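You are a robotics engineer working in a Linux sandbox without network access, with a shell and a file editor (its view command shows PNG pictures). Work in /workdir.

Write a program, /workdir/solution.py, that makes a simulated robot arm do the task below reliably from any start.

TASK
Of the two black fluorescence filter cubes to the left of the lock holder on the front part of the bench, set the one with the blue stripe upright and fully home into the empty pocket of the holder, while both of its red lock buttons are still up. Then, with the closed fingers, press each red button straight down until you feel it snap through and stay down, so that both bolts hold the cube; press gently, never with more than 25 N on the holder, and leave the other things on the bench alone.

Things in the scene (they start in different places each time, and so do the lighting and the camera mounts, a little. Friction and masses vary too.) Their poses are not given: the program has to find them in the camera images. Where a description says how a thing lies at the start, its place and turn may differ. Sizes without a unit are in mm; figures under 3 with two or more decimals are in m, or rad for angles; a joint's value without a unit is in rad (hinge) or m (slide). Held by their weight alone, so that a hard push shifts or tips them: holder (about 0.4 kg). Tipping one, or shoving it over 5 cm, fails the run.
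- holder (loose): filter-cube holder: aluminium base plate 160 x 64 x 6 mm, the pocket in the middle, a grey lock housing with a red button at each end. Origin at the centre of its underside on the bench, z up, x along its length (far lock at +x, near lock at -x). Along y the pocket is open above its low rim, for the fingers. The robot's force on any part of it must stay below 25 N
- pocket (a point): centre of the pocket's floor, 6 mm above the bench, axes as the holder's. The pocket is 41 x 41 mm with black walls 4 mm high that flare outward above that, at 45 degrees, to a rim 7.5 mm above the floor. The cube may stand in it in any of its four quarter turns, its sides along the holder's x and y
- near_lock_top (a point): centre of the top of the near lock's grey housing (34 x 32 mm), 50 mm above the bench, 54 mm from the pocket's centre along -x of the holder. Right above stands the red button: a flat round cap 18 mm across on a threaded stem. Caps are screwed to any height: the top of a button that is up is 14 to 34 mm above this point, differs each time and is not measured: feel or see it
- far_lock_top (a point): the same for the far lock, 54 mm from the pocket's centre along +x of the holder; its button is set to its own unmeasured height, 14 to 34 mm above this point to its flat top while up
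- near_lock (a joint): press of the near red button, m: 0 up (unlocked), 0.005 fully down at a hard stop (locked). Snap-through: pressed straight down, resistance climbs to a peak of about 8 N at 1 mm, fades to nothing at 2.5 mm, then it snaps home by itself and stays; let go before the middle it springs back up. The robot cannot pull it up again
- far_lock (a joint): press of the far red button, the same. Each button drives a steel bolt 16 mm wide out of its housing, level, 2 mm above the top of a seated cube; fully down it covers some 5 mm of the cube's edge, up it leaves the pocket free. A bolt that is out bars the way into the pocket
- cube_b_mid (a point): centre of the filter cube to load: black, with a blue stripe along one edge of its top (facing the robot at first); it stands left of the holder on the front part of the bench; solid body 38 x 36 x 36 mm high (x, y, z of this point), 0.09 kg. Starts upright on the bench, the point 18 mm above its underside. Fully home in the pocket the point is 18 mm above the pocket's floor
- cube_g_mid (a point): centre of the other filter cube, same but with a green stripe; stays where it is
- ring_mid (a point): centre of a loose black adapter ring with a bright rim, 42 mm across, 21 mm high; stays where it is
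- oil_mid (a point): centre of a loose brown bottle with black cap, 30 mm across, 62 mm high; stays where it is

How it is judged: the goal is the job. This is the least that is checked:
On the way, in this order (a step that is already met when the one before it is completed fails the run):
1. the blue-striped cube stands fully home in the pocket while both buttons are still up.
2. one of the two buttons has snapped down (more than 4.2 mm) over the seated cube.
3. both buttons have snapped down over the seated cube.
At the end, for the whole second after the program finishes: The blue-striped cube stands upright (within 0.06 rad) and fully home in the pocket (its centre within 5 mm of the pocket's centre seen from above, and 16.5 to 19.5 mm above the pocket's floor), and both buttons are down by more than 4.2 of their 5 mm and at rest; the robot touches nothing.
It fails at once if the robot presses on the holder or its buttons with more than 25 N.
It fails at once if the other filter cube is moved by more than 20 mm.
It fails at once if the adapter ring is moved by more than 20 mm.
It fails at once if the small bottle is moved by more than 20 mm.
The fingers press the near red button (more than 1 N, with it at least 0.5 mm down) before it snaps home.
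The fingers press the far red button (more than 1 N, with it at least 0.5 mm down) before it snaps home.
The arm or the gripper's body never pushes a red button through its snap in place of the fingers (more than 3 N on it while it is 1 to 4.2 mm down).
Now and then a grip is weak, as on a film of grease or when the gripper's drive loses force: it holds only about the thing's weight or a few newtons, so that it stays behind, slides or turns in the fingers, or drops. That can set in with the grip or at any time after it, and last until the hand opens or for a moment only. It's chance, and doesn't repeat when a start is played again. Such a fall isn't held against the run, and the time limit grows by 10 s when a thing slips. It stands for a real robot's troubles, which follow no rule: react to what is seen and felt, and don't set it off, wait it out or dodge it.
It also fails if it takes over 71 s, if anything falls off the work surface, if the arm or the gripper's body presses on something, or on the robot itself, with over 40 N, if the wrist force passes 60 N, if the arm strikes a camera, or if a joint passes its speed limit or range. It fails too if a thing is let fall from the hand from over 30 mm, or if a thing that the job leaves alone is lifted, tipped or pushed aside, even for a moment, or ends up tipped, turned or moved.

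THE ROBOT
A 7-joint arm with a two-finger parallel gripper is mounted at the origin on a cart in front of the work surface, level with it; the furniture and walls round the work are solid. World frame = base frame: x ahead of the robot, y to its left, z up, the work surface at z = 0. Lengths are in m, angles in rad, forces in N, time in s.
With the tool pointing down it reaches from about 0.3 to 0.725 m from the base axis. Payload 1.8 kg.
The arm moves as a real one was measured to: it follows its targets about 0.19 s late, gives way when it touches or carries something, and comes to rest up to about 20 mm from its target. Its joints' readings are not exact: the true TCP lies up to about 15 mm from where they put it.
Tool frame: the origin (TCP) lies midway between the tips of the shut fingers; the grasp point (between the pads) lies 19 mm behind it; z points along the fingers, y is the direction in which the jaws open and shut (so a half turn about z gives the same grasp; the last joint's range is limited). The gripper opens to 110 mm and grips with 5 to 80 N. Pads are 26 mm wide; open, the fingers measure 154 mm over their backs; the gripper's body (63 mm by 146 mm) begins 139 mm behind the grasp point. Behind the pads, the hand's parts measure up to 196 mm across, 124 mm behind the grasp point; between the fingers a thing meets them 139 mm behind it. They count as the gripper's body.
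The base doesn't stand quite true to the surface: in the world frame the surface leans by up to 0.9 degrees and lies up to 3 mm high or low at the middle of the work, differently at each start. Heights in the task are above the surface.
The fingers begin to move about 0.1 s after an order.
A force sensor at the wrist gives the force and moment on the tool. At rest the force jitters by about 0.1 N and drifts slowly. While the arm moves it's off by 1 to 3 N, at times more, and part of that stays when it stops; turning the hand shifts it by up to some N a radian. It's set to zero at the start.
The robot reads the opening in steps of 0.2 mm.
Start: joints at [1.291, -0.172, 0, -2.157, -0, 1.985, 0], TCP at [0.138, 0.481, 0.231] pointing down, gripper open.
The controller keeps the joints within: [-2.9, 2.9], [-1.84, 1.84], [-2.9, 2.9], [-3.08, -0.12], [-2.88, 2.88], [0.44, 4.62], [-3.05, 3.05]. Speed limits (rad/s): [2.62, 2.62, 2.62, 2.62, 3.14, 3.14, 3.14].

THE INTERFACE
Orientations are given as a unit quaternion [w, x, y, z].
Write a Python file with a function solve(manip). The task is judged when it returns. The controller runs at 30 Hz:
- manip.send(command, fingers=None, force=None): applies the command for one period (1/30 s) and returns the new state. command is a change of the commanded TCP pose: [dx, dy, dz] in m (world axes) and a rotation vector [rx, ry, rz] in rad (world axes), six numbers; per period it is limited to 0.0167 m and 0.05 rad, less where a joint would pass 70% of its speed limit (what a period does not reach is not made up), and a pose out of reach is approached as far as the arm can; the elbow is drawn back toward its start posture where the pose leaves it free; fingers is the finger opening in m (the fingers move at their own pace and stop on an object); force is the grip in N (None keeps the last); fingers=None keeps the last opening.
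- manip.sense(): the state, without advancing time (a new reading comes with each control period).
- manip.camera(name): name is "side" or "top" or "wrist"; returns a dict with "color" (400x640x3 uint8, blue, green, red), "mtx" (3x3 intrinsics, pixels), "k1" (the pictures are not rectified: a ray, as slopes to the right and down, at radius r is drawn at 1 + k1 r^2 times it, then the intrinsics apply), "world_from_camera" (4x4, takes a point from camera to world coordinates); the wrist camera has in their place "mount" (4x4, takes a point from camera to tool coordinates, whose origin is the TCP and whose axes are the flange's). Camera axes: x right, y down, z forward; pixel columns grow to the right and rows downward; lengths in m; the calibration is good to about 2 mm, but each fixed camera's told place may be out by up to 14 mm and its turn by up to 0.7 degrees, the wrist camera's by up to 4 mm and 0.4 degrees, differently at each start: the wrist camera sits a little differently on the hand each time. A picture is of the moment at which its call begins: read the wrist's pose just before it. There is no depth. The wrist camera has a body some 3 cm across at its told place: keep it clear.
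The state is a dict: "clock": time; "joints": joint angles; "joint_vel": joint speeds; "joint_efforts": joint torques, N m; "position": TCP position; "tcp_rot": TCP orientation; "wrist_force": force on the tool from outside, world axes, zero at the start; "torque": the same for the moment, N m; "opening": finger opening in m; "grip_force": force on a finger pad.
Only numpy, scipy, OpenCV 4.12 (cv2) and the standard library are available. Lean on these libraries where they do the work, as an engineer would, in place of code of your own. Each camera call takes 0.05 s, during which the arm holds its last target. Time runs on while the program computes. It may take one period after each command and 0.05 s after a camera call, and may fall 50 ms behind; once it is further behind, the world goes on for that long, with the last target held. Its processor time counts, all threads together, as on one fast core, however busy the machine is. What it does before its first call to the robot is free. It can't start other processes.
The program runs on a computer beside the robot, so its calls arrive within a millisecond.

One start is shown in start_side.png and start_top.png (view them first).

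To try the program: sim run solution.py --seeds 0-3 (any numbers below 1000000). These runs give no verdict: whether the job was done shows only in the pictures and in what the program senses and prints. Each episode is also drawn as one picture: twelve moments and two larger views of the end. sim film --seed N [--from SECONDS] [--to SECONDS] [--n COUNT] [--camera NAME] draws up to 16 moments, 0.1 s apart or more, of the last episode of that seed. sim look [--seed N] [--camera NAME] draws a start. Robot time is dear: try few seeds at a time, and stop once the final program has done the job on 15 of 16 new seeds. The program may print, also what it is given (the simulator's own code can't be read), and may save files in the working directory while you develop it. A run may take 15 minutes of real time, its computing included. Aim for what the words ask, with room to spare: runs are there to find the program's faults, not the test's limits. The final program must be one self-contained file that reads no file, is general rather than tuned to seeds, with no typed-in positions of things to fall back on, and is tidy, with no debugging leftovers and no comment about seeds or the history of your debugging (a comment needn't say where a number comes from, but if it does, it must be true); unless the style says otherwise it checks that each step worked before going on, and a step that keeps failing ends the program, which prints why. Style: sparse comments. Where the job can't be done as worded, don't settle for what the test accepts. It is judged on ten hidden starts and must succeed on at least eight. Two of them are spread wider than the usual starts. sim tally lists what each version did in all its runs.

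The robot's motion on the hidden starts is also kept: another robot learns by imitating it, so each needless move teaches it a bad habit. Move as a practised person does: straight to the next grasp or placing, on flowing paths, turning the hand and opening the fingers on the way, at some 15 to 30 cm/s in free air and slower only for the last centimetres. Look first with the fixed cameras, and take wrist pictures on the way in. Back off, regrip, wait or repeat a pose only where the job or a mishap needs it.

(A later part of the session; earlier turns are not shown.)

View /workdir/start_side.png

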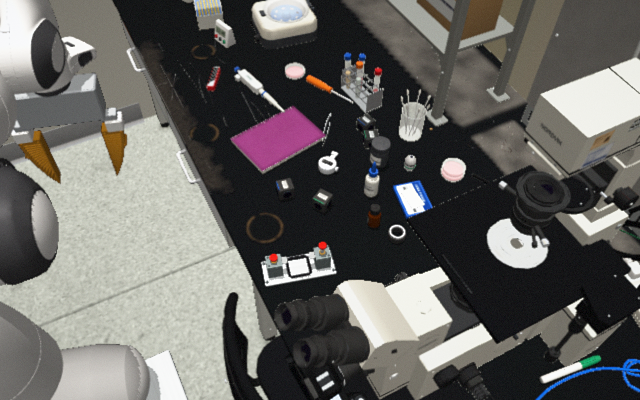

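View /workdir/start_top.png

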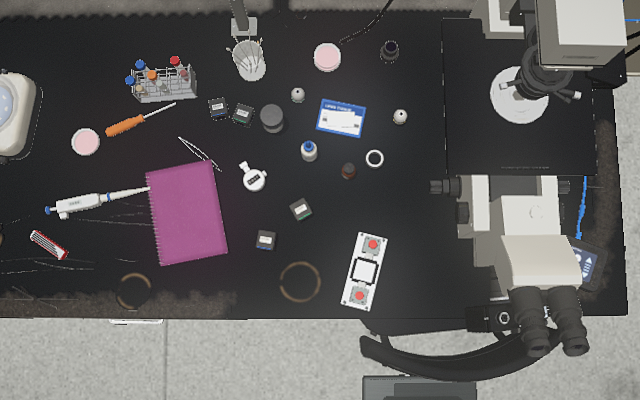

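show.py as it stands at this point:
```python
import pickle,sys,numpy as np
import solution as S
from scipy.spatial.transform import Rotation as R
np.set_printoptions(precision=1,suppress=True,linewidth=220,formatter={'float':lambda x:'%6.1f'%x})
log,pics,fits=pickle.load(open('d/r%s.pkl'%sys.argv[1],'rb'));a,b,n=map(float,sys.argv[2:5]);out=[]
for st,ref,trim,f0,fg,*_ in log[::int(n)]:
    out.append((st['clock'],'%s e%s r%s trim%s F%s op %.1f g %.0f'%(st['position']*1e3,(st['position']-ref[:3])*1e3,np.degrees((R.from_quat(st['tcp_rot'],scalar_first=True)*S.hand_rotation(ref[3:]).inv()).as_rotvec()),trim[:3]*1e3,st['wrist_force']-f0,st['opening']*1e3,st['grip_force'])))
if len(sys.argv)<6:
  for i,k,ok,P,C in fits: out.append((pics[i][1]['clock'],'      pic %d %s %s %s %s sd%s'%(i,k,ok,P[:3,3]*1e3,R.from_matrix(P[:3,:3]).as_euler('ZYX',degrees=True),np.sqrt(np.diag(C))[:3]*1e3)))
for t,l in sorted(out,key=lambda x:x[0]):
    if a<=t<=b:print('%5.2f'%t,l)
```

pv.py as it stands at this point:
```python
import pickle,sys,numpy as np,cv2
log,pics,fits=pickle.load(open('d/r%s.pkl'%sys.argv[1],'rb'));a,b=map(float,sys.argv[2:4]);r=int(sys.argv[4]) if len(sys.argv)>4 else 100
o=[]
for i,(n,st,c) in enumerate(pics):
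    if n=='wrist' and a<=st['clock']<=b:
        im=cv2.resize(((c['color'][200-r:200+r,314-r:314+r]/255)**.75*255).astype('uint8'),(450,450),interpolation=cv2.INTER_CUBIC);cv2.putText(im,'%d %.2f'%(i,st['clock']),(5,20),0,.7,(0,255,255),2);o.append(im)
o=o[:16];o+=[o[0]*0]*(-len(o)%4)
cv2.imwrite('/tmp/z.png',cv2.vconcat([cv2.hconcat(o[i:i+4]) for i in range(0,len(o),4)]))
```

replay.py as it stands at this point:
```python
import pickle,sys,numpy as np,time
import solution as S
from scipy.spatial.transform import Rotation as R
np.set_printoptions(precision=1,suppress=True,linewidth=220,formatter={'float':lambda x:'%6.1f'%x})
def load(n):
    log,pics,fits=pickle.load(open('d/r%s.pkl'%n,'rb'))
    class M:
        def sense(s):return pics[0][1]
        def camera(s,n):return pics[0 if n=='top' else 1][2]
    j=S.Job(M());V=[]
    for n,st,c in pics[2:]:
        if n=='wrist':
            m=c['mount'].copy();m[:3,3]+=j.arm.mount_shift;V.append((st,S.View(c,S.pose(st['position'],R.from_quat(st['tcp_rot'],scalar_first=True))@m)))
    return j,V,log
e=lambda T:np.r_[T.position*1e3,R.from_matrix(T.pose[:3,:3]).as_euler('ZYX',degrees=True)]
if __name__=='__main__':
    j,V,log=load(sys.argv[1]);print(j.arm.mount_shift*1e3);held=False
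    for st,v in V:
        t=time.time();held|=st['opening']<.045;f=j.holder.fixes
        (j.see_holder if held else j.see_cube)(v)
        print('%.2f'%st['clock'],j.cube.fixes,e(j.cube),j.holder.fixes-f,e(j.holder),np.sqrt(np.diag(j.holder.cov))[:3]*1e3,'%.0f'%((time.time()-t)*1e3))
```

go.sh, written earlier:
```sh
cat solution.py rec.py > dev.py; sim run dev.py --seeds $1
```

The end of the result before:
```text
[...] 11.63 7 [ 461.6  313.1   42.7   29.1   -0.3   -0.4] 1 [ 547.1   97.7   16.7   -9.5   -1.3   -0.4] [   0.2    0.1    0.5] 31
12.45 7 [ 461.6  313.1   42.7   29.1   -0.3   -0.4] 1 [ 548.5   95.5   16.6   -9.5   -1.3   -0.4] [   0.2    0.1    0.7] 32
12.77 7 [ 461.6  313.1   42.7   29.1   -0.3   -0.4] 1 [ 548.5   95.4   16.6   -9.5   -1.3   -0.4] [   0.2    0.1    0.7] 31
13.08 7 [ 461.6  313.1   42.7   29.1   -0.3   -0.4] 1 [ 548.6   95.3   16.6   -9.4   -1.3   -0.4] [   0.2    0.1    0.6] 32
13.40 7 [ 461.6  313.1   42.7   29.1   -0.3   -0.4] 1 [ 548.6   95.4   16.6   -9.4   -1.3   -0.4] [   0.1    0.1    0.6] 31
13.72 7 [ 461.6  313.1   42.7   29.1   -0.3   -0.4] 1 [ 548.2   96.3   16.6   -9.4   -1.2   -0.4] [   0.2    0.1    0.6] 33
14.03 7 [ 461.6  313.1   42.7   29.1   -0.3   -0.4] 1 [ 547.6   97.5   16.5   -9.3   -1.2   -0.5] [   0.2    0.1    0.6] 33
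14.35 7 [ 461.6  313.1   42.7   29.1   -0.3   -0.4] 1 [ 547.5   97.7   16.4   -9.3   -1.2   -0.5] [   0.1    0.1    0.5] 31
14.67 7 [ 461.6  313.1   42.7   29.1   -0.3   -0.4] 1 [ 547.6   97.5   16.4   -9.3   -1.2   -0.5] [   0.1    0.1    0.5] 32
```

```bash
cd /workdir; sh go.sh 1,5,11,18,38,64 | tee /tmp/o
```

```text
seed 1: ran (13.35 s)
  peaks (forces smoothed over 0.04 s; joint_speed as a share of its limit): {'wrist_N': 13.22, 'joint_speed': 0.29}
  printed:
    mount [0.1 4.  0. ] lean -0.12 cube [509.6 273.7  36. ] holder [544.6 122.9   6. ]
    grip 3.25 0.033884000000000004 29.997858536644344 [ -1.3   0.3 -19.5]
    touch 5.98 [ 0.7 -0.1 -1. ] [-2.3 -0.9  7.1]
    seat 5.98 [ 0.7 -0.1 -1. ] [-2.3 -0.9  7.1]
    seated [ 0.2 -0.6 32.4] [ 0.1 -0.5 -0.5]
    cap 8.27 [0.2 0.4 0.1] [-1.2  0.1  3.2]
    snap 8.77 7.988112464466534 [-0.1  0.3 -4.9] [-0.3  0.1  2.8]
    cap 10.48 [0.6 0.2 0.5] [-0.8 -0.   3.3]
    snap 11.35 7.594618939660561 [-0.1  0.4 -4.5] [-0.   0.5  1.3]
    The cube is seated and both buttons have snapped down.
    /workdir/d/r68045.pkl
seed 5: ran (14.47 s)
  peaks (forces smoothed over 0.04 s; joint_speed as a share of its limit): {'wrist_N': 11.8, 'joint_speed': 0.43}
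  printed:
    mount [-5.4  0.2  0. ] lean -0.38 cube [538.1 444.6  36. ] holder [643.6 142.6   6. ]
    grip 3.18 0.03612 29.991579134702988 [  3.    0.5 -18.9]
    touch 6.80 [-1.3 -0.2 -2.4] [-1.8 -1.1  5.1]
    seat 6.80 [-1.3 -0.2 -2.4] [-1.8 -1.1  5.1]
    seated [ 1.2  0.7 33.7] [-90.5   0.1  -0.6]
    cap 9.05 [ 0.8  0.3 -0.4] [-1.1 -0.3  3.6]
    snap 9.78 7.696546027193661 [-0.   0.3 -4.7] [ 0.1 -0.3  2.2]
    cap 11.77 [ 1.1 -0.4 -0.4] [-0.7  0.1  3.3]
    snap 12.47 7.517903477893603 [ 0.1  0.5 -5.3] [-0.4  0.3  7. ]
    The cube is seated and both buttons have snapped down.
    /workdir/d/r10681.pkl
seed 11: ran (15.25 s)
  peaks (forces smoothed over 0.04 s; joint_speed as a share of its limit): {'wrist_N': 12.36, 'joint_speed': 0.45}
  printed:
    mount [ 0.1 -0.9  0. ] lean -0.31 cube [422.3 332.2  36. ] holder [598.4 148.    6. ]
    grip 4.02 0.034228 29.940928729702136 [  1.4   0.1 -19.4]
    touch 7.73 [-0.2  1.2 -0.1] [-0.6 -0.3  4.8]
    seat 7.73 [-0.2  1.2 -0.1] [-0.6 -0.3  4.8]
    seated [-0.5  1.5 34.1] [ 0.1 -0.9  0.7]
    cap 10.08 [ 0.8  0.3 -0.6] [-0.5 -0.2  3.2]
    snap 10.62 7.771186110285638 [ 0.1  0.3 -4.8] [-0.2 -0.2  2.7]
    cap 12.55 [ 1.6 -1.4  3.1] [-0.6 -0.   3.1]
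    snap 13.25 7.133279211389597 [ 0.1  0.2 -3.9] [-0.6 -0.   1.2]
    The cube is seated and both buttons have snapped down.
    /workdir/d/r93111.pkl
seed 18: ran (17.37 s)
  peaks (forces smoothed over 0.04 s; joint_speed as a share of its limit): {'wrist_N': 9.33, 'joint_speed': 0.48}
  printed:
    mount [1.6 0.2 0. ] lean -0.38 cube [509.9 388.7  36. ] holder [636.4 166.8   6. ]
    grip 3.08 0.033884000000000004 29.980663650931092 [  1.9  -0.  -20.2]
    At 3.5 s: the cube slipped out of the fingers.
    grip 5.88 0.03354 29.994380475266667 [  1.7  -0.1 -18.1]
    touch 9.10 [-1.2  0.6 -1.9] [-4.4 -2.5 10.7]
    seat 9.10 [-1.2  0.6 -1.9] [-4.4 -2.5 10.7]
    seated [ 1.1  0.5 34. ] [ 0.4  2.3 -0. ]
    cap 11.65 [ 0.8 -0.  -6.5] [-0.8  0.1  3.2]
    snap 12.48 7.492642408804737 [ 0.1  0.3 -4.3] [-0.8  0.2  2.1]
    cap 14.63 [ 1.2 -1.  -5. ] [-0.8  0.3  3.5]
    snap 15.37 7.589529021517106 [ 0.1  0.3 -4. ] [ 0.  -0.6  1.5]
    The cube is seated and both buttons have snapped down.
    /workdir/d/r2167.pkl
seed 38: ran (13.77 s)
  peaks (forces smoothed over 0.04 s; joint_speed as a share of its limit): {'wrist_N': 12.25, 'joint_speed': 0.31}
  printed:
    mount [0.5 0.6 0. ] lean -0.06 cube [534.1 312.6  36. ] holder [528.6  87.8   6. ]
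    grip 3.25 0.033884000000000004 29.988880479450017 [ -2.8   0.4 -19.6]
    touch 6.43 [-0.9 -0.3 -0.9] [-1.9  0.6  8.5]
    seat 6.43 [-0.9 -0.3 -0.9] [-1.9  0.6  8.5]
    seated [-0.3  0.1 32.7] [-0.3 -0.3 -0.4]
    cap 8.62 [-0.6  0.7  0.5] [-1.1  0.8  3.5]
    snap 9.22 7.698672874988926 [ 0.2  0.2 -3.9] [0.1 0.1 0.5]
    cap 10.93 [0.2 0.7 0.4] [-0.8 -0.1  3.3]
    snap 11.77 7.692525714575753 [ 0.1  0.1 -4.7] [-0.3  0.1  2.5]
    The cube is seated and both buttons have snapped down.
    /workdir/d/r58995.pkl
seed 64: ran (20.13 s)
  peaks (forces smoothed over 0.04 s; joint_speed as a share of its limit): {'wrist_N': 12.2, 'joint_speed': 0.26}
  printed:
    mount [-3.   2.8  0. ] lean -0.06 cube [582.7 239.6  36. ] holder [527.9 166.2   6. ]
    grip 3.68 0.034056 29.99863409117097 [ -0.5   0.4 -20.6]
    At 6.1 s: the hand ran into something.
    At 9.5 s: the hand ran into something.
    touch 12.60 [ 1.  -0.6  2.8] [-1.3  0.1  3.5]
    seat 12.83 [ 0.3  0.2 -2.2] [-4.6 -1.3 18.1]
    seated [ 0.1  0.1 31.8] [ 0.2  0.7 -0. ]
    cap 14.92 [-0.5  0.4  2.4] [-0.1 -0.5  3.7]
    snap 15.58 7.649681991027213 [ 0.2  0.  -3.9] [0.1 0.  0.6]
    cap 17.27 [ 0.5 -0.1  1.5] [-0.5  0.1  3.3]
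    snap 18.13 7.554116618548166 [ 0.3  0.1 -5.2] [-0.7  0.4  6.4]
    The cube is seated and both buttons have snapped down.
    /workdir/d/r20759.pkl
seed 1 drawn, picture: /workdir/pics/film_14_1.png
seed 5 drawn, picture: /workdir/pics/film_14_5.png
seed 11 drawn, picture: /workdir/pics/film_14_11.png
seed 18 drawn, picture: /workdir/pics/film_14_18.png
seed 38 drawn, picture: /workdir/pics/film_14_38.png
seed 64 drawn, picture: /workdir/pics/film_14_64.png
6 run
```

```bash
cd /workdir; python3 show.py 20759 2 6.6 2;python3 show.py 20759 12.3 13.1 1; python3 pv.py 20759 3.5 9.6 130
```

View /tmp/z.png

View /workdir/pics/film_14_18.png

```text
 2.00       pic 4 Cube True [ 582.6  228.4   39.2] [  -2.6    0.1    0.2] sd[   0.3    0.5    2.0]
 2.00       pic 4 Holder True [ 527.4  156.3   10.8] [  -7.9   -0.2    0.1] sd[   0.3    0.6    1.3]
 2.08 [ 486.0  277.0  129.0] e[  -2.5   -2.1    0.7] r[  -0.0   -0.2    0.3] trim[   1.6   -0.9    1.3] F[  -0.2   -1.0   -0.1] op 56.1 g 0
 2.15 [ 499.7  269.7  125.0] e[  -2.7   -1.9    0.7] r[  -0.1   -0.1    0.4] trim[   1.8   -0.8    1.3] F[   0.4   -1.4   -0.5] op 56.1 g 0
 2.22 [ 512.0  263.8  121.0] e[  -3.4   -0.8    0.4] r[  -0.0   -0.0    0.3] trim[   2.0   -0.7    1.2] F[  -0.0   -0.2   -0.4] op 56.1 g 0
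 2.28 [ 524.1  258.2  117.1] e[  -3.2   -0.2    0.0] r[   0.0   -0.0    0.4] trim[   2.2   -0.6    1.2] F[   0.3   -0.4   -0.4] op 56.1 g 0
 2.32       pic 5 Cube True [ 582.4  228.4   38.9] [  -2.6    0.1    0.2] sd[   0.1    0.2    1.6]
 2.32       pic 5 Holder True [ 527.8  156.0   10.8] [  -7.9   -0.2    0.1] sd[   0.3    0.7    1.4]
 2.40 [ 543.8  247.4  111.2] e[  -2.0   -1.2   -0.5] r[  -0.1   -0.1    0.3] trim[   2.5   -0.5    1.2] F[   0.1   -0.4   -0.6] op 56.1 g 0
 2.47 [ 553.7  242.0  108.3] e[  -1.2   -1.6   -0.8] r[  -0.2   -0.1    0.0] trim[   2.6   -0.5    1.3] F[   0.5    0.3   -0.1] op 56.1 g 0
 2.53 [ 562.0  237.9  105.9] e[  -0.9   -1.5   -1.0] r[  -0.2   -0.1   -0.1] trim[   2.7   -0.3    1.3] F[   0.5    0.0   -0.0] op 56.1 g 0
 2.60 [ 568.9  234.7  103.7] e[  -0.5   -1.1   -1.2] r[  -0.2   -0.2   -0.2] trim[   2.8   -0.3    1.4] F[  -0.3   -0.3    0.0] op 56.1 g 0
 2.63       pic 6 Cube True [ 582.4  228.4   39.0] [  -2.7    0.1    0.1] sd[   0.3    0.2    1.3]
 2.63       pic 6 Holder True [ 528.3  155.3   10.2] [  -7.9   -0.3    0.0] sd[   0.4    0.5    1.0]
 2.72 [ 577.9  230.2   99.4] e[  -0.0   -1.0   -2.3] r[  -0.2   -0.1   -0.5] trim[   2.8   -0.1    1.6] F[   0.7    0.4    0.1] op 56.1 g 0
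 2.78 [ 581.2  228.3   95.8] e[   0.2   -1.2   -1.8] r[  -0.2   -0.1   -0.5] trim[   2.8   -0.1    1.8] F[   0.6   -0.1   -0.3] op 56.1 g 0
 2.85 [ 583.1  227.0   91.8] e[   0.5   -1.6    0.2] r[  -0.2   -0.1   -0.4] trim[   2.8    0.0    1.8] F[   0.0   -0.0    0.6] op 56.1 g 0
 2.92 [ 584.6  227.0   86.6] e[   1.6   -1.4   -0.2] r[  -0.2   -0.2   -0.4] trim[   2.7    0.1    1.8] F[   0.6   -0.1    1.3] op 56.1 g 0
 2.95       pic 7 Cube True [ 582.1  228.5   38.7] [  -2.7    0.0    0.1] sd[   0.3    0.1    1.1]
 2.95       pic 7 Holder True [ 528.3  155.4   10.2] [  -7.9   -0.4   -0.0] sd[   0.5    0.4    0.9]
 3.03 [ 584.8  228.2   72.2] e[   1.8   -0.2    0.6] r[  -0.1   -0.1   -0.3] trim[   2.5    0.2    1.9] F[   0.4    0.3   -0.0] op 56.1 g 0
 3.10 [ 583.8  228.2   63.1] e[   0.7   -0.2    1.8] r[  -0.3    0.0   -0.3] trim[   2.4    0.2    1.8] F[   0.1    0.2   -0.2] op 56.1 g 0
 3.17 [ 584.0  228.9   53.9] e[   1.0    0.5    2.8] r[  -0.2   -0.0   -0.3] trim[   2.3    0.2    1.7] F[   0.6    0.4    0.0] op 56.1 g 0
 3.23 [ 584.4  229.4   44.0] e[   1.5    1.0    0.6] r[  -0.1   -0.2   -0.3] trim[   2.3    0.2    1.5] F[   0.7    0.6    0.4] op 56.1 g 0
 3.27       pic 8 Cube True [ 581.4  229.2   38.1] [  -2.6    0.1    0.2] sd[   0.3    0.1    1.0]
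 3.27       pic 8 Holder True [ 528.0  156.1    9.9] [  -7.9   -0.4    0.0] sd[   0.6    0.5    0.9]
 3.35 [ 582.6  227.3   27.7] e[  -0.1   -1.1   -1.9] r[  -0.3    0.2   -0.3] trim[   2.2    0.2    1.7] F[  -0.1   -0.4   -1.6] op 56.1 g 0
 3.42 [ 582.3  226.6   22.7] e[  -0.4   -1.9   -1.7] r[  -0.4    0.3   -0.3] trim[   2.2    0.3    1.9] F[  -0.6   -0.0   -1.0] op 56.1 g 0
 3.48 [ 584.1  227.2   20.1] e[   1.6   -1.4   -1.3] r[  -0.4   -0.1   -0.3] trim[   2.2    0.4    2.0] F[   0.3    0.5   -0.8] op 56.1 g 0
 3.55 [ 584.3  228.2   18.5] e[   2.0   -0.6   -1.5] r[  -0.2   -0.2   -0.2] trim[   2.1    0.5    2.0] F[   0.7    0.1   -0.5] op 56.1 g 0
 3.62 [ 583.0  229.0   17.5] e[   0.9   -0.1   -1.6] r[  -0.2   -0.1   -0.2] trim[   2.0    0.5    2.2] F[  -0.5    0.2   -0.2] op 41.8 g 0
 3.68 [ 582.8  229.2   17.4] e[   0.7    0.0   -0.9] r[  -0.1   -0.0   -0.2] trim[   1.9    0.5    2.3] F[   0.0    0.1   -0.4] op 34.1 g 30
 3.68       pic 9 Cube True [ 581.0  228.9   37.9] [  -2.6    0.2    0.2] sd[   0.3    0.1    0.9]
 3.80 [ 582.7  229.3   17.3] e[   0.6    0.2   -0.8] r[  -0.1    0.0   -0.2] trim[   1.8    0.5    2.3] F[   0.1   -0.5    1.7] op 34.1 g 30
 3.87 [ 582.8  229.0   17.8] e[   0.8   -0.1   -1.2] r[  -0.0    0.0   -0.2] trim[   1.8    0.5    2.4] F[   0.2   -0.7   -1.5] op 33.9 g 30
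 3.93 [ 582.6  228.5   20.0] e[   0.6   -0.7   -3.2] r[  -0.2    0.0   -0.1] trim[   1.7    0.5    2.5] F[  -0.1    0.4   -1.9] op 33.9 g 30
 4.00 [ 582.7  228.3   24.8] e[   0.7   -0.8   -5.5] r[  -0.3    0.1   -0.1] trim[   1.7    0.6    2.8] F[  -0.3    0.4   -2.6] op 33.9 g 30
 4.00       pic 10 Holder True [ 527.8  156.3    9.7] [  -7.8   -0.4    0.1] sd[   0.5    0.5    0.8]
 4.00       pic 10 Cube True [ 580.9  228.1   45.3] [  -2.4    0.3   -0.0] sd[   0.1    0.1    0.1]
 4.12 [ 584.1  229.9   41.7] e[   2.0    0.7   -6.2] r[  -0.3    0.1   -0.2] trim[   1.6    0.6    3.3] F[   0.4    0.8   -1.4] op 33.9 g 30
 4.18 [ 585.0  230.9   54.4] e[   3.0    1.8   -4.9] r[  -0.1   -0.1   -0.2] trim[   1.4    0.5    3.7] F[   0.9    0.6   -0.7] op 33.9 g 30
 4.25 [ 583.9  230.5   67.0] e[   2.3    1.2   -3.6] r[  -0.2   -0.2   -0.3] trim[   1.2    0.4    4.0] F[   0.7    0.2   -0.1] op 33.9 g 30
 4.32 [ 580.5  229.7   78.3] e[   2.4    0.1   -2.3] r[  -0.2   -0.2   -0.4] trim[   1.1    0.3    4.2] F[   0.6   -0.2   -0.0] op 33.9 g 30
 4.32       pic 11 Holder True [ 527.9  155.5    9.8] [  -7.8   -0.4    0.0] sd[   0.6    0.5    0.9]
 4.32       pic 11 Cube True [ 578.6  229.5   98.9] [  -3.1    0.1    0.1] sd[   0.1    0.1    0.1]
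 4.43 [ 572.0  228.3   92.1] e[   6.5    0.5   -0.5] r[   0.1   -0.3   -0.1] trim[   0.6    0.3    4.4] F[   0.1    0.9    1.0] op 33.9 g 30
 4.50 [ 565.0  224.0   95.5] e[   8.2    1.1    0.3] r[   0.0   -0.2    0.1] trim[   0.4    0.3    4.4] F[   0.5    2.1    0.9] op 33.9 g 30
 4.57 [ 555.7  215.5   96.2] e[   7.3    1.7    0.9] r[  -0.3    0.0    0.2] trim[  -0.1    0.2    4.3] F[   0.0    1.7    0.5] op 33.9 g 30
 4.63 [ 547.3  204.9   95.5] e[   5.9    3.9    0.2] r[  -0.2    0.2    0.2] trim[  -0.6    0.1    4.3] F[  -0.9    1.9   -0.5] op 33.9 g 30
 4.63       pic 12 Holder True [ 528.5  155.3    9.8] [  -7.9   -0.4    0.0] sd[   0.2    0.3    0.9]
 4.63       pic 12 Cube True [ 545.5  204.7  116.1] [  -6.4    0.4    0.1] sd[   0.1    0.1    0.1]
 4.75 [ 537.5  180.4   93.9] e[   4.1    5.1   -1.5] r[   0.0    0.2    0.2] trim[  -1.2   -0.6    4.4] F[  -0.5   -2.1   -1.5] op 33.9 g 30
 4.82 [ 533.6  166.0   93.8] e[   2.5    2.7   -1.5] r[  -0.1    0.3   -0.1] trim[  -1.2   -0.6    4.4] F[  -0.6   -3.2   -2.3] op 34.1 g 30
 4.88 [ 530.7  156.2   94.8] e[   0.5   -0.2   -0.6] r[  -0.1    0.3   -0.5] trim[  -1.2   -0.6    4.4] F[  -0.2   -2.9   -1.1] op 34.1 g 30
 4.95 [ 529.5  151.8   95.9] e[  -0.8   -3.5    0.5] r[   0.0    0.2   -0.8] trim[  -1.2   -0.5    4.4] F[   0.0   -0.1    1.1] op 34.1 g 30
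 4.95       pic 13 Holder True [ 528.2  154.7    9.4] [  -7.8   -0.4    0.2] sd[   0.2    0.2    0.8]
 4.95       pic 13 Cube True [ 527.8  151.6  116.4] [  -8.5    0.4    0.3] sd[   0.1    0.1    0.1]
 5.07 [ 529.8  153.2   93.7] e[  -0.6   -2.1    0.4] r[   0.1   -0.1   -0.2] trim[  -1.1   -0.1    4.3] F[   0.8    1.0    1.1] op 33.9 g 30
 5.13 [ 529.4  155.7   89.9] e[  -1.0    0.6    1.0] r[   0.1   -0.0    0.1] trim[  -1.1    0.0    4.3] F[   0.6    1.4    0.9] op 33.9 g 30
 5.20 [ 528.9  157.4   84.6] e[  -1.4    2.4    2.3] r[   0.2    0.1    0.1] trim[  -1.0   -0.0    4.2] F[   0.0    1.3    1.1] op 33.9 g 30
 5.27 [ 529.7  157.2   76.7] e[  -0.5    2.4    0.3] r[   0.2   -0.1   -0.1] trim[  -0.9   -0.2    4.1] F[  -0.0    0.5   -0.5] op 33.9 g 30
 5.27       pic 14 Holder True [ 528.0  155.1    9.3] [  -7.8   -0.5    0.2] sd[   0.2    0.1    0.8]
 5.27       pic 14 Cube True [ 527.8  157.0   97.2] [  -7.9    0.1    0.6] sd[   0.1    0.1    0.1]
 5.38 [ 528.3  153.3   60.5] e[  -1.8   -1.4    3.7] r[  -0.1    0.1   -0.0] trim[  -0.8   -0.3    3.8] F[  -0.5   -0.7   -1.8] op 33.9 g 30
 5.45 [ 527.9  152.8   52.4] e[  -2.1   -1.9    2.8] r[  -0.1    0.2   -0.1] trim[  -0.7   -0.2    3.6] F[  -0.1   -1.4   -0.6] op 33.9 g 30
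 5.52 [ 529.1  154.2   44.8] e[  -0.9   -0.6    0.7] r[   0.1    0.0   -0.2] trim[  -0.6   -0.1    3.4] F[  -0.0    0.3   -0.1] op 33.9 g 30
 5.58 [ 529.1  155.0   38.2] e[  -0.8    0.0   -3.0] r[  -0.0    0.0   -0.1] trim[  -0.5   -0.0    3.4] F[   0.4    0.3   -0.5] op 33.9 g 30
 5.58       pic 15 Holder True [ 527.7  155.8    9.6] [  -7.8   -0.6    0.2] sd[   0.2    0.1    0.7]
 5.58       pic 15 Cube True [ 527.3  154.8   58.7] [  -8.0    0.3    0.3] sd[   0.1    0.1    0.1]
 5.70 [ 527.2  154.9   31.8] e[  -2.7   -0.1   -2.4] r[  -0.2    0.4    0.0] trim[  -0.3   -0.0    3.9] F[  -0.4    0.4   -0.6] op 33.9 g 30
 5.77 [ 528.3  154.7   31.4] e[  -1.5   -0.3   -0.7] r[  -0.2    0.2   -0.0] trim[  -0.1   -0.0    4.0] F[  -0.7    0.5    0.3] op 33.9 g 30
 5.83 [ 530.6  155.0   31.3] e[   0.8   -0.3    0.8] r[  -0.1   -0.1   -0.1] trim[  -0.0   -0.0    4.0] F[   0.2    0.4    0.8] op 33.9 g 30
 5.90 [ 530.7  155.1   29.9] e[   1.0   -0.5    0.5] r[  -0.0   -0.1   -0.1] trim[  -0.1    0.0    4.0] F[   0.2    0.1    1.0] op 33.9 g 30
 5.97 [ 529.3  155.2   27.6] e[  -0.3   -0.6    0.3] r[  -0.1    0.1   -0.1] trim[  -0.2    0.1    3.9] F[  -0.8    0.0    0.2] op 33.9 g 30
 6.03 [ 529.0  155.5   25.5] e[  -0.6   -0.3    0.1] r[  -0.1    0.1   -0.0] trim[  -0.1    0.1    3.9] F[  -0.8    0.1   -0.2] op 33.9 g 30
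 6.10 [ 529.7  155.9   23.7] e[   0.1    0.1   -0.0] r[  -0.1   -0.1    0.0] trim[  -0.1    0.1    3.9] F[  -0.0    0.3    0.2] op 33.9 g 30
 6.17 [ 529.9  155.9   23.1] e[   0.0   -0.0    0.1] r[   0.0    0.0   -0.0] trim[  -0.1    0.1    3.9] F[  -2.2    0.0    6.2] op 34.1 g 30
 6.23 [ 530.0  155.9   23.2] e[   0.1   -0.0    0.2] r[   0.1    0.0   -0.0] trim[  -0.1    0.1    3.9] F[  -1.2    0.4    3.7] op 34.1 g 30
 6.30 [ 529.9  156.0   23.7] e[   0.0    0.0    0.4] r[   0.1    0.0   -0.0] trim[  -0.1    0.1    3.9] F[  -0.0    0.8    0.0] op 34.1 g 30
 6.37 [ 529.5  155.8   24.9] e[  -0.3   -0.1   -0.7] r[   0.0    0.0    0.0] trim[  -0.1    0.1    3.9] F[  -0.3    0.2   -0.3] op 34.1 g 30
 6.43 [ 529.3  155.7   27.7] e[  -0.5   -0.3   -2.5] r[  -0.1    0.1    0.0] trim[  -0.1    0.1    4.0] F[  -0.2   -0.3   -1.1] op 34.1 g 30
 6.50 [ 529.4  156.1   32.7] e[  -0.5    0.1   -4.0] r[  -0.1    0.2    0.0] trim[  -0.0    0.1    4.2] F[  -0.2    0.1   -1.3] op 34.1 g 30
 6.57 [ 530.0  156.9   40.4] e[   0.1    0.9   -4.5] r[  -0.0    0.2    0.0] trim[  -0.0    0.1    4.5] F[   0.2   -0.0   -1.3] op 34.1 g 30
12.32 [ 530.1  154.3   34.3] e[  -0.4   -0.5   -3.1] r[  -0.1   -0.0    0.1] trim[   0.6   -1.5    3.7] F[   0.1   -0.1   -1.3] op 33.9 g 30
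12.32       pic 29 Holder True [ 528.2  155.8    9.3] [  -7.9   -0.7    0.1] sd[   0.2    0.1    0.6]
12.32       pic 29 Cube True [ 528.2  154.1   54.6] [  -7.9    0.2    0.2] sd[   0.1    0.1    0.1]
12.40 [ 528.6  154.0   29.1] e[  -1.9   -0.9   -2.9] r[  -0.2    0.3    0.1] trim[   0.7   -1.4    4.0] F[   0.0   -0.1   -0.6] op 33.9 g 30
12.43 [ 528.4  154.0   28.3] e[  -2.0   -0.9   -2.6] r[  -0.2    0.3    0.1] trim[   0.8   -1.4    4.1] F[   0.2   -0.2   -0.4] op 33.9 g 30
12.47 [ 528.6  154.1   28.1] e[  -1.9   -0.8   -2.0] r[  -0.2    0.3    0.1] trim[   0.9   -1.4    4.2] F[  -0.7   -0.3   -0.0] op 33.9 g 30
12.50 [ 529.5  154.4   28.1] e[  -1.0   -0.5   -1.1] r[  -0.1    0.2    0.1] trim[   0.9   -1.4    4.3] F[   0.6   -0.0    0.6] op 33.9 g 30
12.53 [ 530.5  154.8   28.2] e[   0.1   -0.3   -0.2] r[  -0.1   -0.0    0.1] trim[   1.0   -1.3    4.3] F[   0.7    0.1    0.7] op 33.9 g 30
12.57 [ 531.2  155.1   28.2] e[   0.8   -0.1    0.6] r[  -0.0   -0.1    0.0] trim[   1.0   -1.3    4.3] F[   0.4    0.3    1.1] op 33.9 g 30
12.60 [ 531.2  155.2   27.9] e[   0.9   -0.2    0.9] r[  -0.0   -0.1    0.0] trim[   0.9   -1.3    4.3] F[  -1.3    0.1    3.5] op 33.9 g 30
12.63 [ 530.8  155.4   27.5] e[   0.6   -0.2    1.0] r[  -0.0   -0.1    0.0] trim[   0.9   -1.3    4.3] F[  -1.1    0.2    3.7] op 33.9 g 30
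12.67 [ 530.3  155.5   27.0] e[   0.1   -0.2    1.4] r[  -0.0   -0.0    0.1] trim[   0.9   -1.3    4.3] F[  -0.6   -0.1    4.1] op 33.9 g 30
12.70 [ 530.1  155.7   26.6] e[  -0.0   -0.1    2.2] r[  -0.0   -0.0    0.1] trim[   0.9   -1.3    4.3] F[   0.1    0.2    0.7] op 33.9 g 30
12.73 [ 530.2  155.9   26.0] e[   0.0    0.1    2.6] r[  -0.0   -0.0    0.1] trim[   0.9   -1.3    4.2] F[  -0.1    0.0    0.7] op 33.9 g 30
12.77 [ 530.3  156.0   25.0] e[   0.2    0.2    2.4] r[  -0.0   -0.1    0.1] trim[   0.9   -1.3    4.1] F[   0.0   -0.1    0.7] op 33.9 g 30
12.80 [ 530.3  156.0   23.8] e[   0.2    0.2    2.0] r[  -0.0   -0.1    0.1] trim[   0.9   -1.3    4.0] F[   0.3    0.0    0.4] op 33.9 g 30
12.83 [ 530.4  156.0   22.9] e[   0.4    0.2    2.0] r[  -0.0   -0.1    0.1] trim[   0.9   -1.3    4.0] F[  -4.6   -1.3   18.1] op 34.1 g 30
12.87 [ 530.5  156.0   23.1] e[   0.1    0.0    0.2] r[   0.0   -0.0   -0.0] trim[   0.9   -1.3    4.0] F[  -1.1   -0.1    6.2] op 34.1 g 30
12.90 [ 530.6  156.0   23.1] e[   0.2    0.0    0.2] r[   0.0   -0.0   -0.0] trim[   0.9   -1.3    4.0] F[  -1.4   -0.1    7.2] op 34.1 g 30
12.93 [ 530.6  156.1   23.1] e[   0.2    0.1    0.3] r[   0.0   -0.0   -0.0] trim[   0.9   -1.3    4.0] F[  -1.2   -0.4    6.4] op 34.1 g 30
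12.97 [ 530.7  156.1   23.3] e[   0.3    0.1    0.4] r[   0.0   -0.0    0.0] trim[   0.9   -1.3    4.0] F[   0.6    0.2    1.6] op 38.9 g 0
13.00 [ 530.7  156.2   23.3] e[   0.3    0.2    0.4] r[   0.0   -0.0    0.0] trim[   0.9   -1.3    4.0] F[  -0.4   -0.1    0.6] op 45.4 g 0
13.03 [ 530.7  156.2   23.3] e[   0.3    0.2    0.4] r[   0.0   -0.0    0.0] trim[   0.9   -1.3    4.0] F[   0.0   -0.0    1.1] op 48.7 g 0
13.07 [ 530.7  156.2   23.3] e[   0.3    0.2    0.4] r[   0.0   -0.0    0.0] trim[   0.9   -1.3    3.9] F[   0.2    0.2    1.1] op 50.4 g 0
13.10 [ 530.7  156.2   23.3] e[   0.3    0.2    0.4] r[   0.0   -0.0    0.0] trim[   0.9   -1.4    3.9] F[   0.3    0.1    0.8] op 51.3 g 0
```

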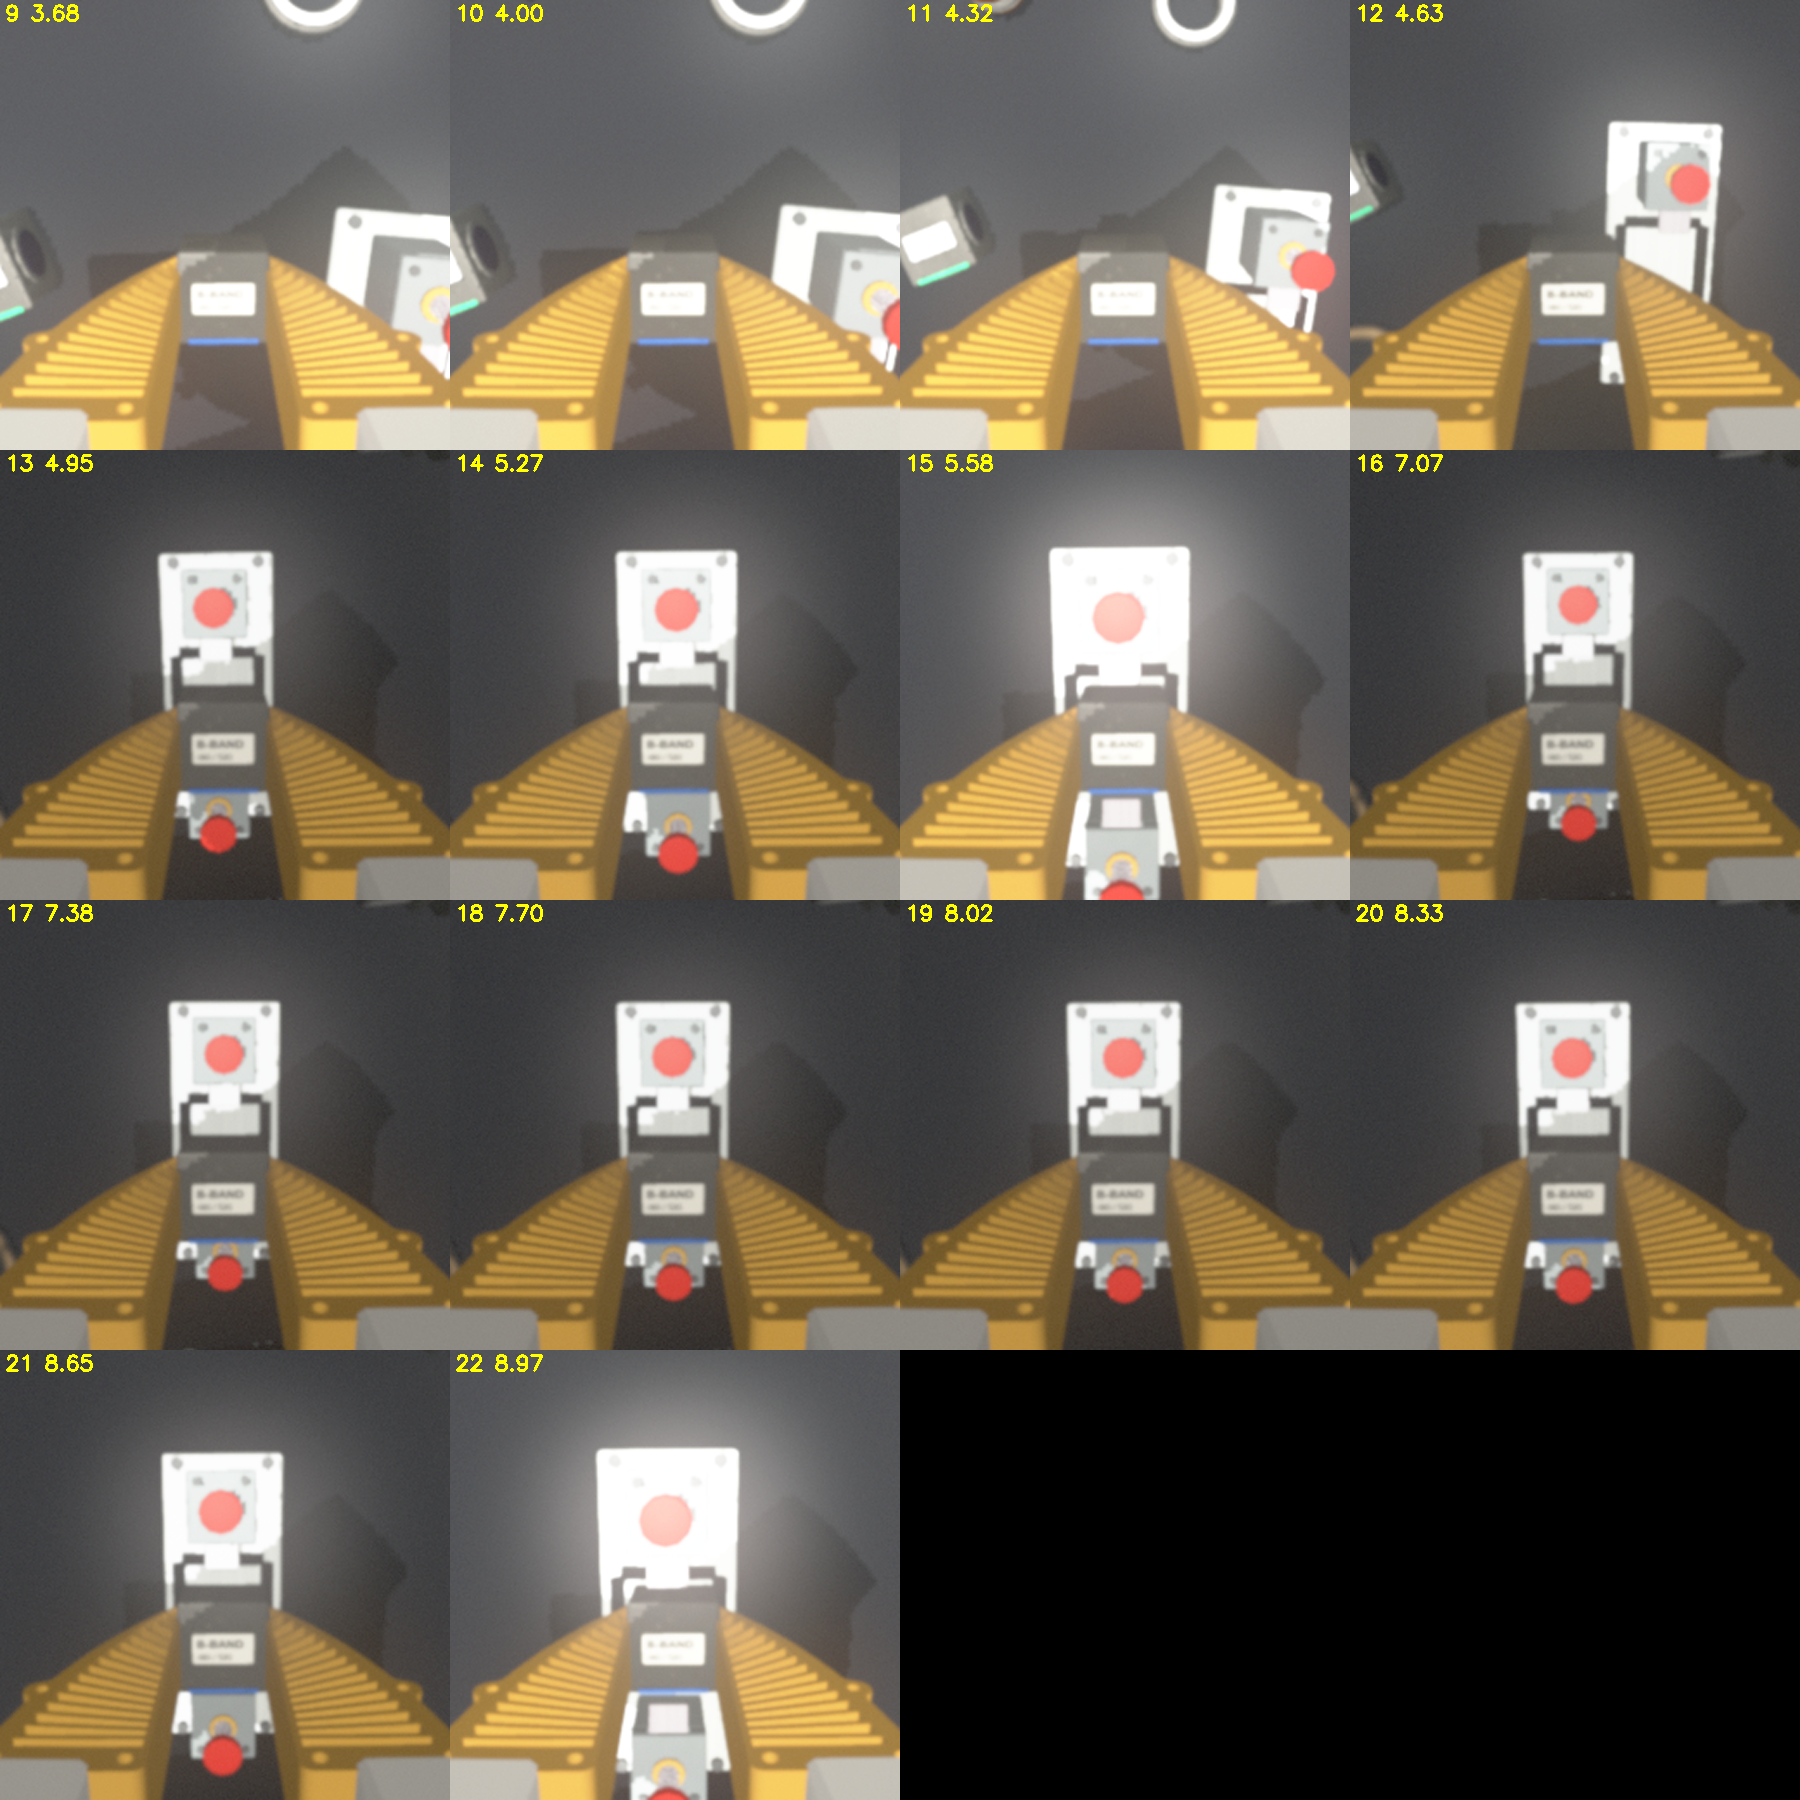

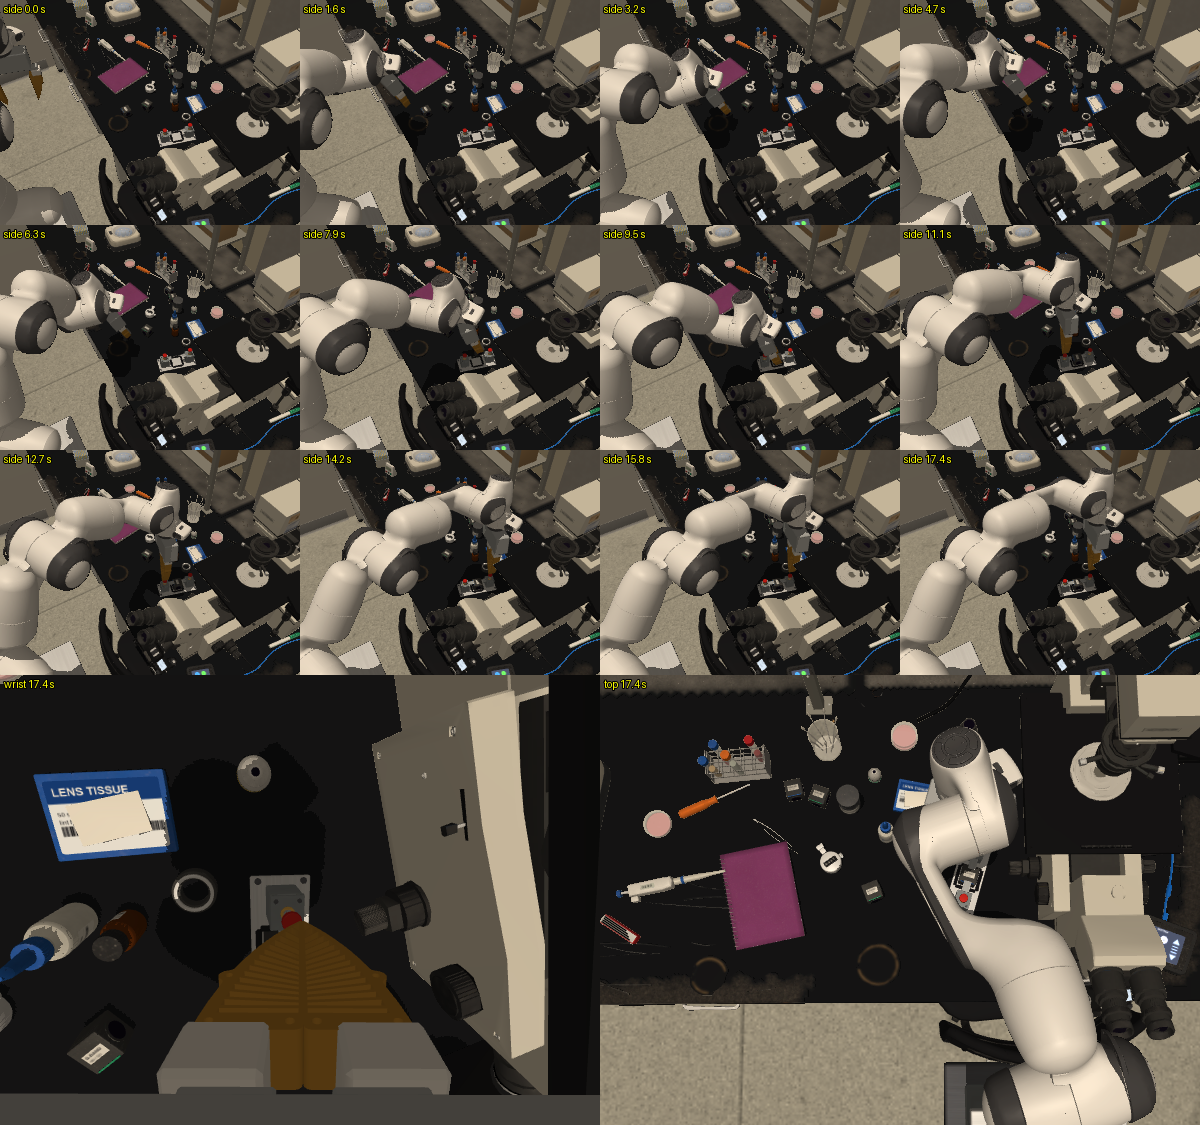

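```bash
cd /workdir; cat > cal.py <<'E'
from replay import *
runs=['62','68045','10681','93111','2167','58995','20759']
for n in runs:
    j,V,log=load(n);obs=[]
    for st,v in V:
        if st['opening']<.045:break
        f=j.cube.fixes;j.see_cube(v)
        if j.cube.fixes>f:
            c=S.Cube(j.cube.pose.copy(),[.02,.02,.05,1e-3,1e-3,.1]);c.fit(v,c.pose);c.fit(v,c.pose) ;obs.append((v.origin,c.position.copy()))
    A=np.zeros((3,3));B=np.zeros(3)
    for o,p in obs:
        d=(p-o)/np.linalg.norm(p-o);M=np.eye(3)-np.outer(d,d);A+=M;B+=M@o
    P=np.linalg.solve(A,B);print(n,'cube parallax z %.1f ekf %.1f'%(P[2]*1e3,j.cube.position[2]*1e3),'range err %',np.array([(np.linalg.norm(p-o)/np.linalg.norm(P-o)-1)*100 for o,p in obs]))
    j,V,log=load(n);held=False;o=[]
    for st,v in V:
        held|=st['opening']<.045;f=j.holder.fixes;(j.see_holder if held else j.see_cube)(v)
        if j.holder.fixes>f:o.append(j.holder.position[2]*1e3)
    print('    holder z-6+36',np.array(o[::2])+30,'caps',np.array([j.holder.cap(k)[2]-j.holder.position[2] for k in(0,1)])*1e3,j.holder.cap_sums[:,1])
E
python3 cal.py
```

```text
62 cube parallax z 47.7 ekf 42.7 range err % [  -0.7    0.2    0.9    1.5    2.2    2.8    2.9]
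    holder z-6+36 [  52.0   51.5   51.1   48.8   47.7   47.3   47.1   47.0   46.7   46.6   46.6   46.7   46.6   46.6   46.6   46.4   46.5   46.5   46.5   46.7   46.7   46.6   46.6   46.6   46.6   46.6   46.7] caps [  64.0   73.8] [12796.7 1197.6]
68045 cube parallax z 46.6 ekf 43.7 range err % [   0.6    0.6    1.0    1.2    0.9    1.3    1.9]
    holder z-6+36 [  45.7   44.9   44.2   44.0   44.2   43.5   43.3   43.3   43.4   43.2   43.3   43.5] caps [  63.5   67.1] [5431.7 3881.0]
10681 cube parallax z 52.3 ekf 43.6 range err % [   2.3    2.0    2.2    2.6    4.0    4.1    4.4]
    holder z-6+36 [  42.9   41.5   40.3   40.2   39.6   39.9   41.0   40.6   40.6] caps [  63.5   77.4] [ 677.6  844.3]
93111 cube parallax z 48.3 ekf 40.0 range err % [   1.8    1.7    0.8   -0.0   -0.4    1.9    2.6    4.0    4.1    4.7    6.4]
    holder z-6+36 [  42.7   46.1   44.0   42.4   41.5   41.7   40.7   40.9   42.2] caps [  62.6   66.5] [1126.0  588.8]
2167 cube parallax z 58.1 ekf 51.5 range err % [   0.8   -0.0    1.2    3.2    4.5    3.1    3.3]
    holder z-6+36 [  52.2   50.5   50.6   50.7   49.9   52.0   49.9   49.5   49.4   50.5   49.7   49.8   49.9] caps [  70.0   75.6] [2074.2 3891.7]
58995 cube parallax z 47.2 ekf 43.1 range err % [   0.7    0.4    0.9    1.2    2.8    1.5    2.8]
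    holder z-6+36 [  48.4   46.5   45.5   45.5   45.1   44.8   44.5   44.5   44.9   44.9   44.9] caps [  68.5   71.0] [4054.7 2619.0]
20759 cube parallax z 40.9 ekf 38.1 range err % [   1.2    0.6    0.5    1.0    0.4    1.7    2.0]
    holder z-6+36 [  40.9   40.8   40.2   39.6   39.7   39.3   39.5   39.3   39.2   39.2   39.3   39.2   39.1   39.3   39.4   39.5   39.6   39.7   39.4] caps [  73.4   75.1] [3840.7 2172.2]
```

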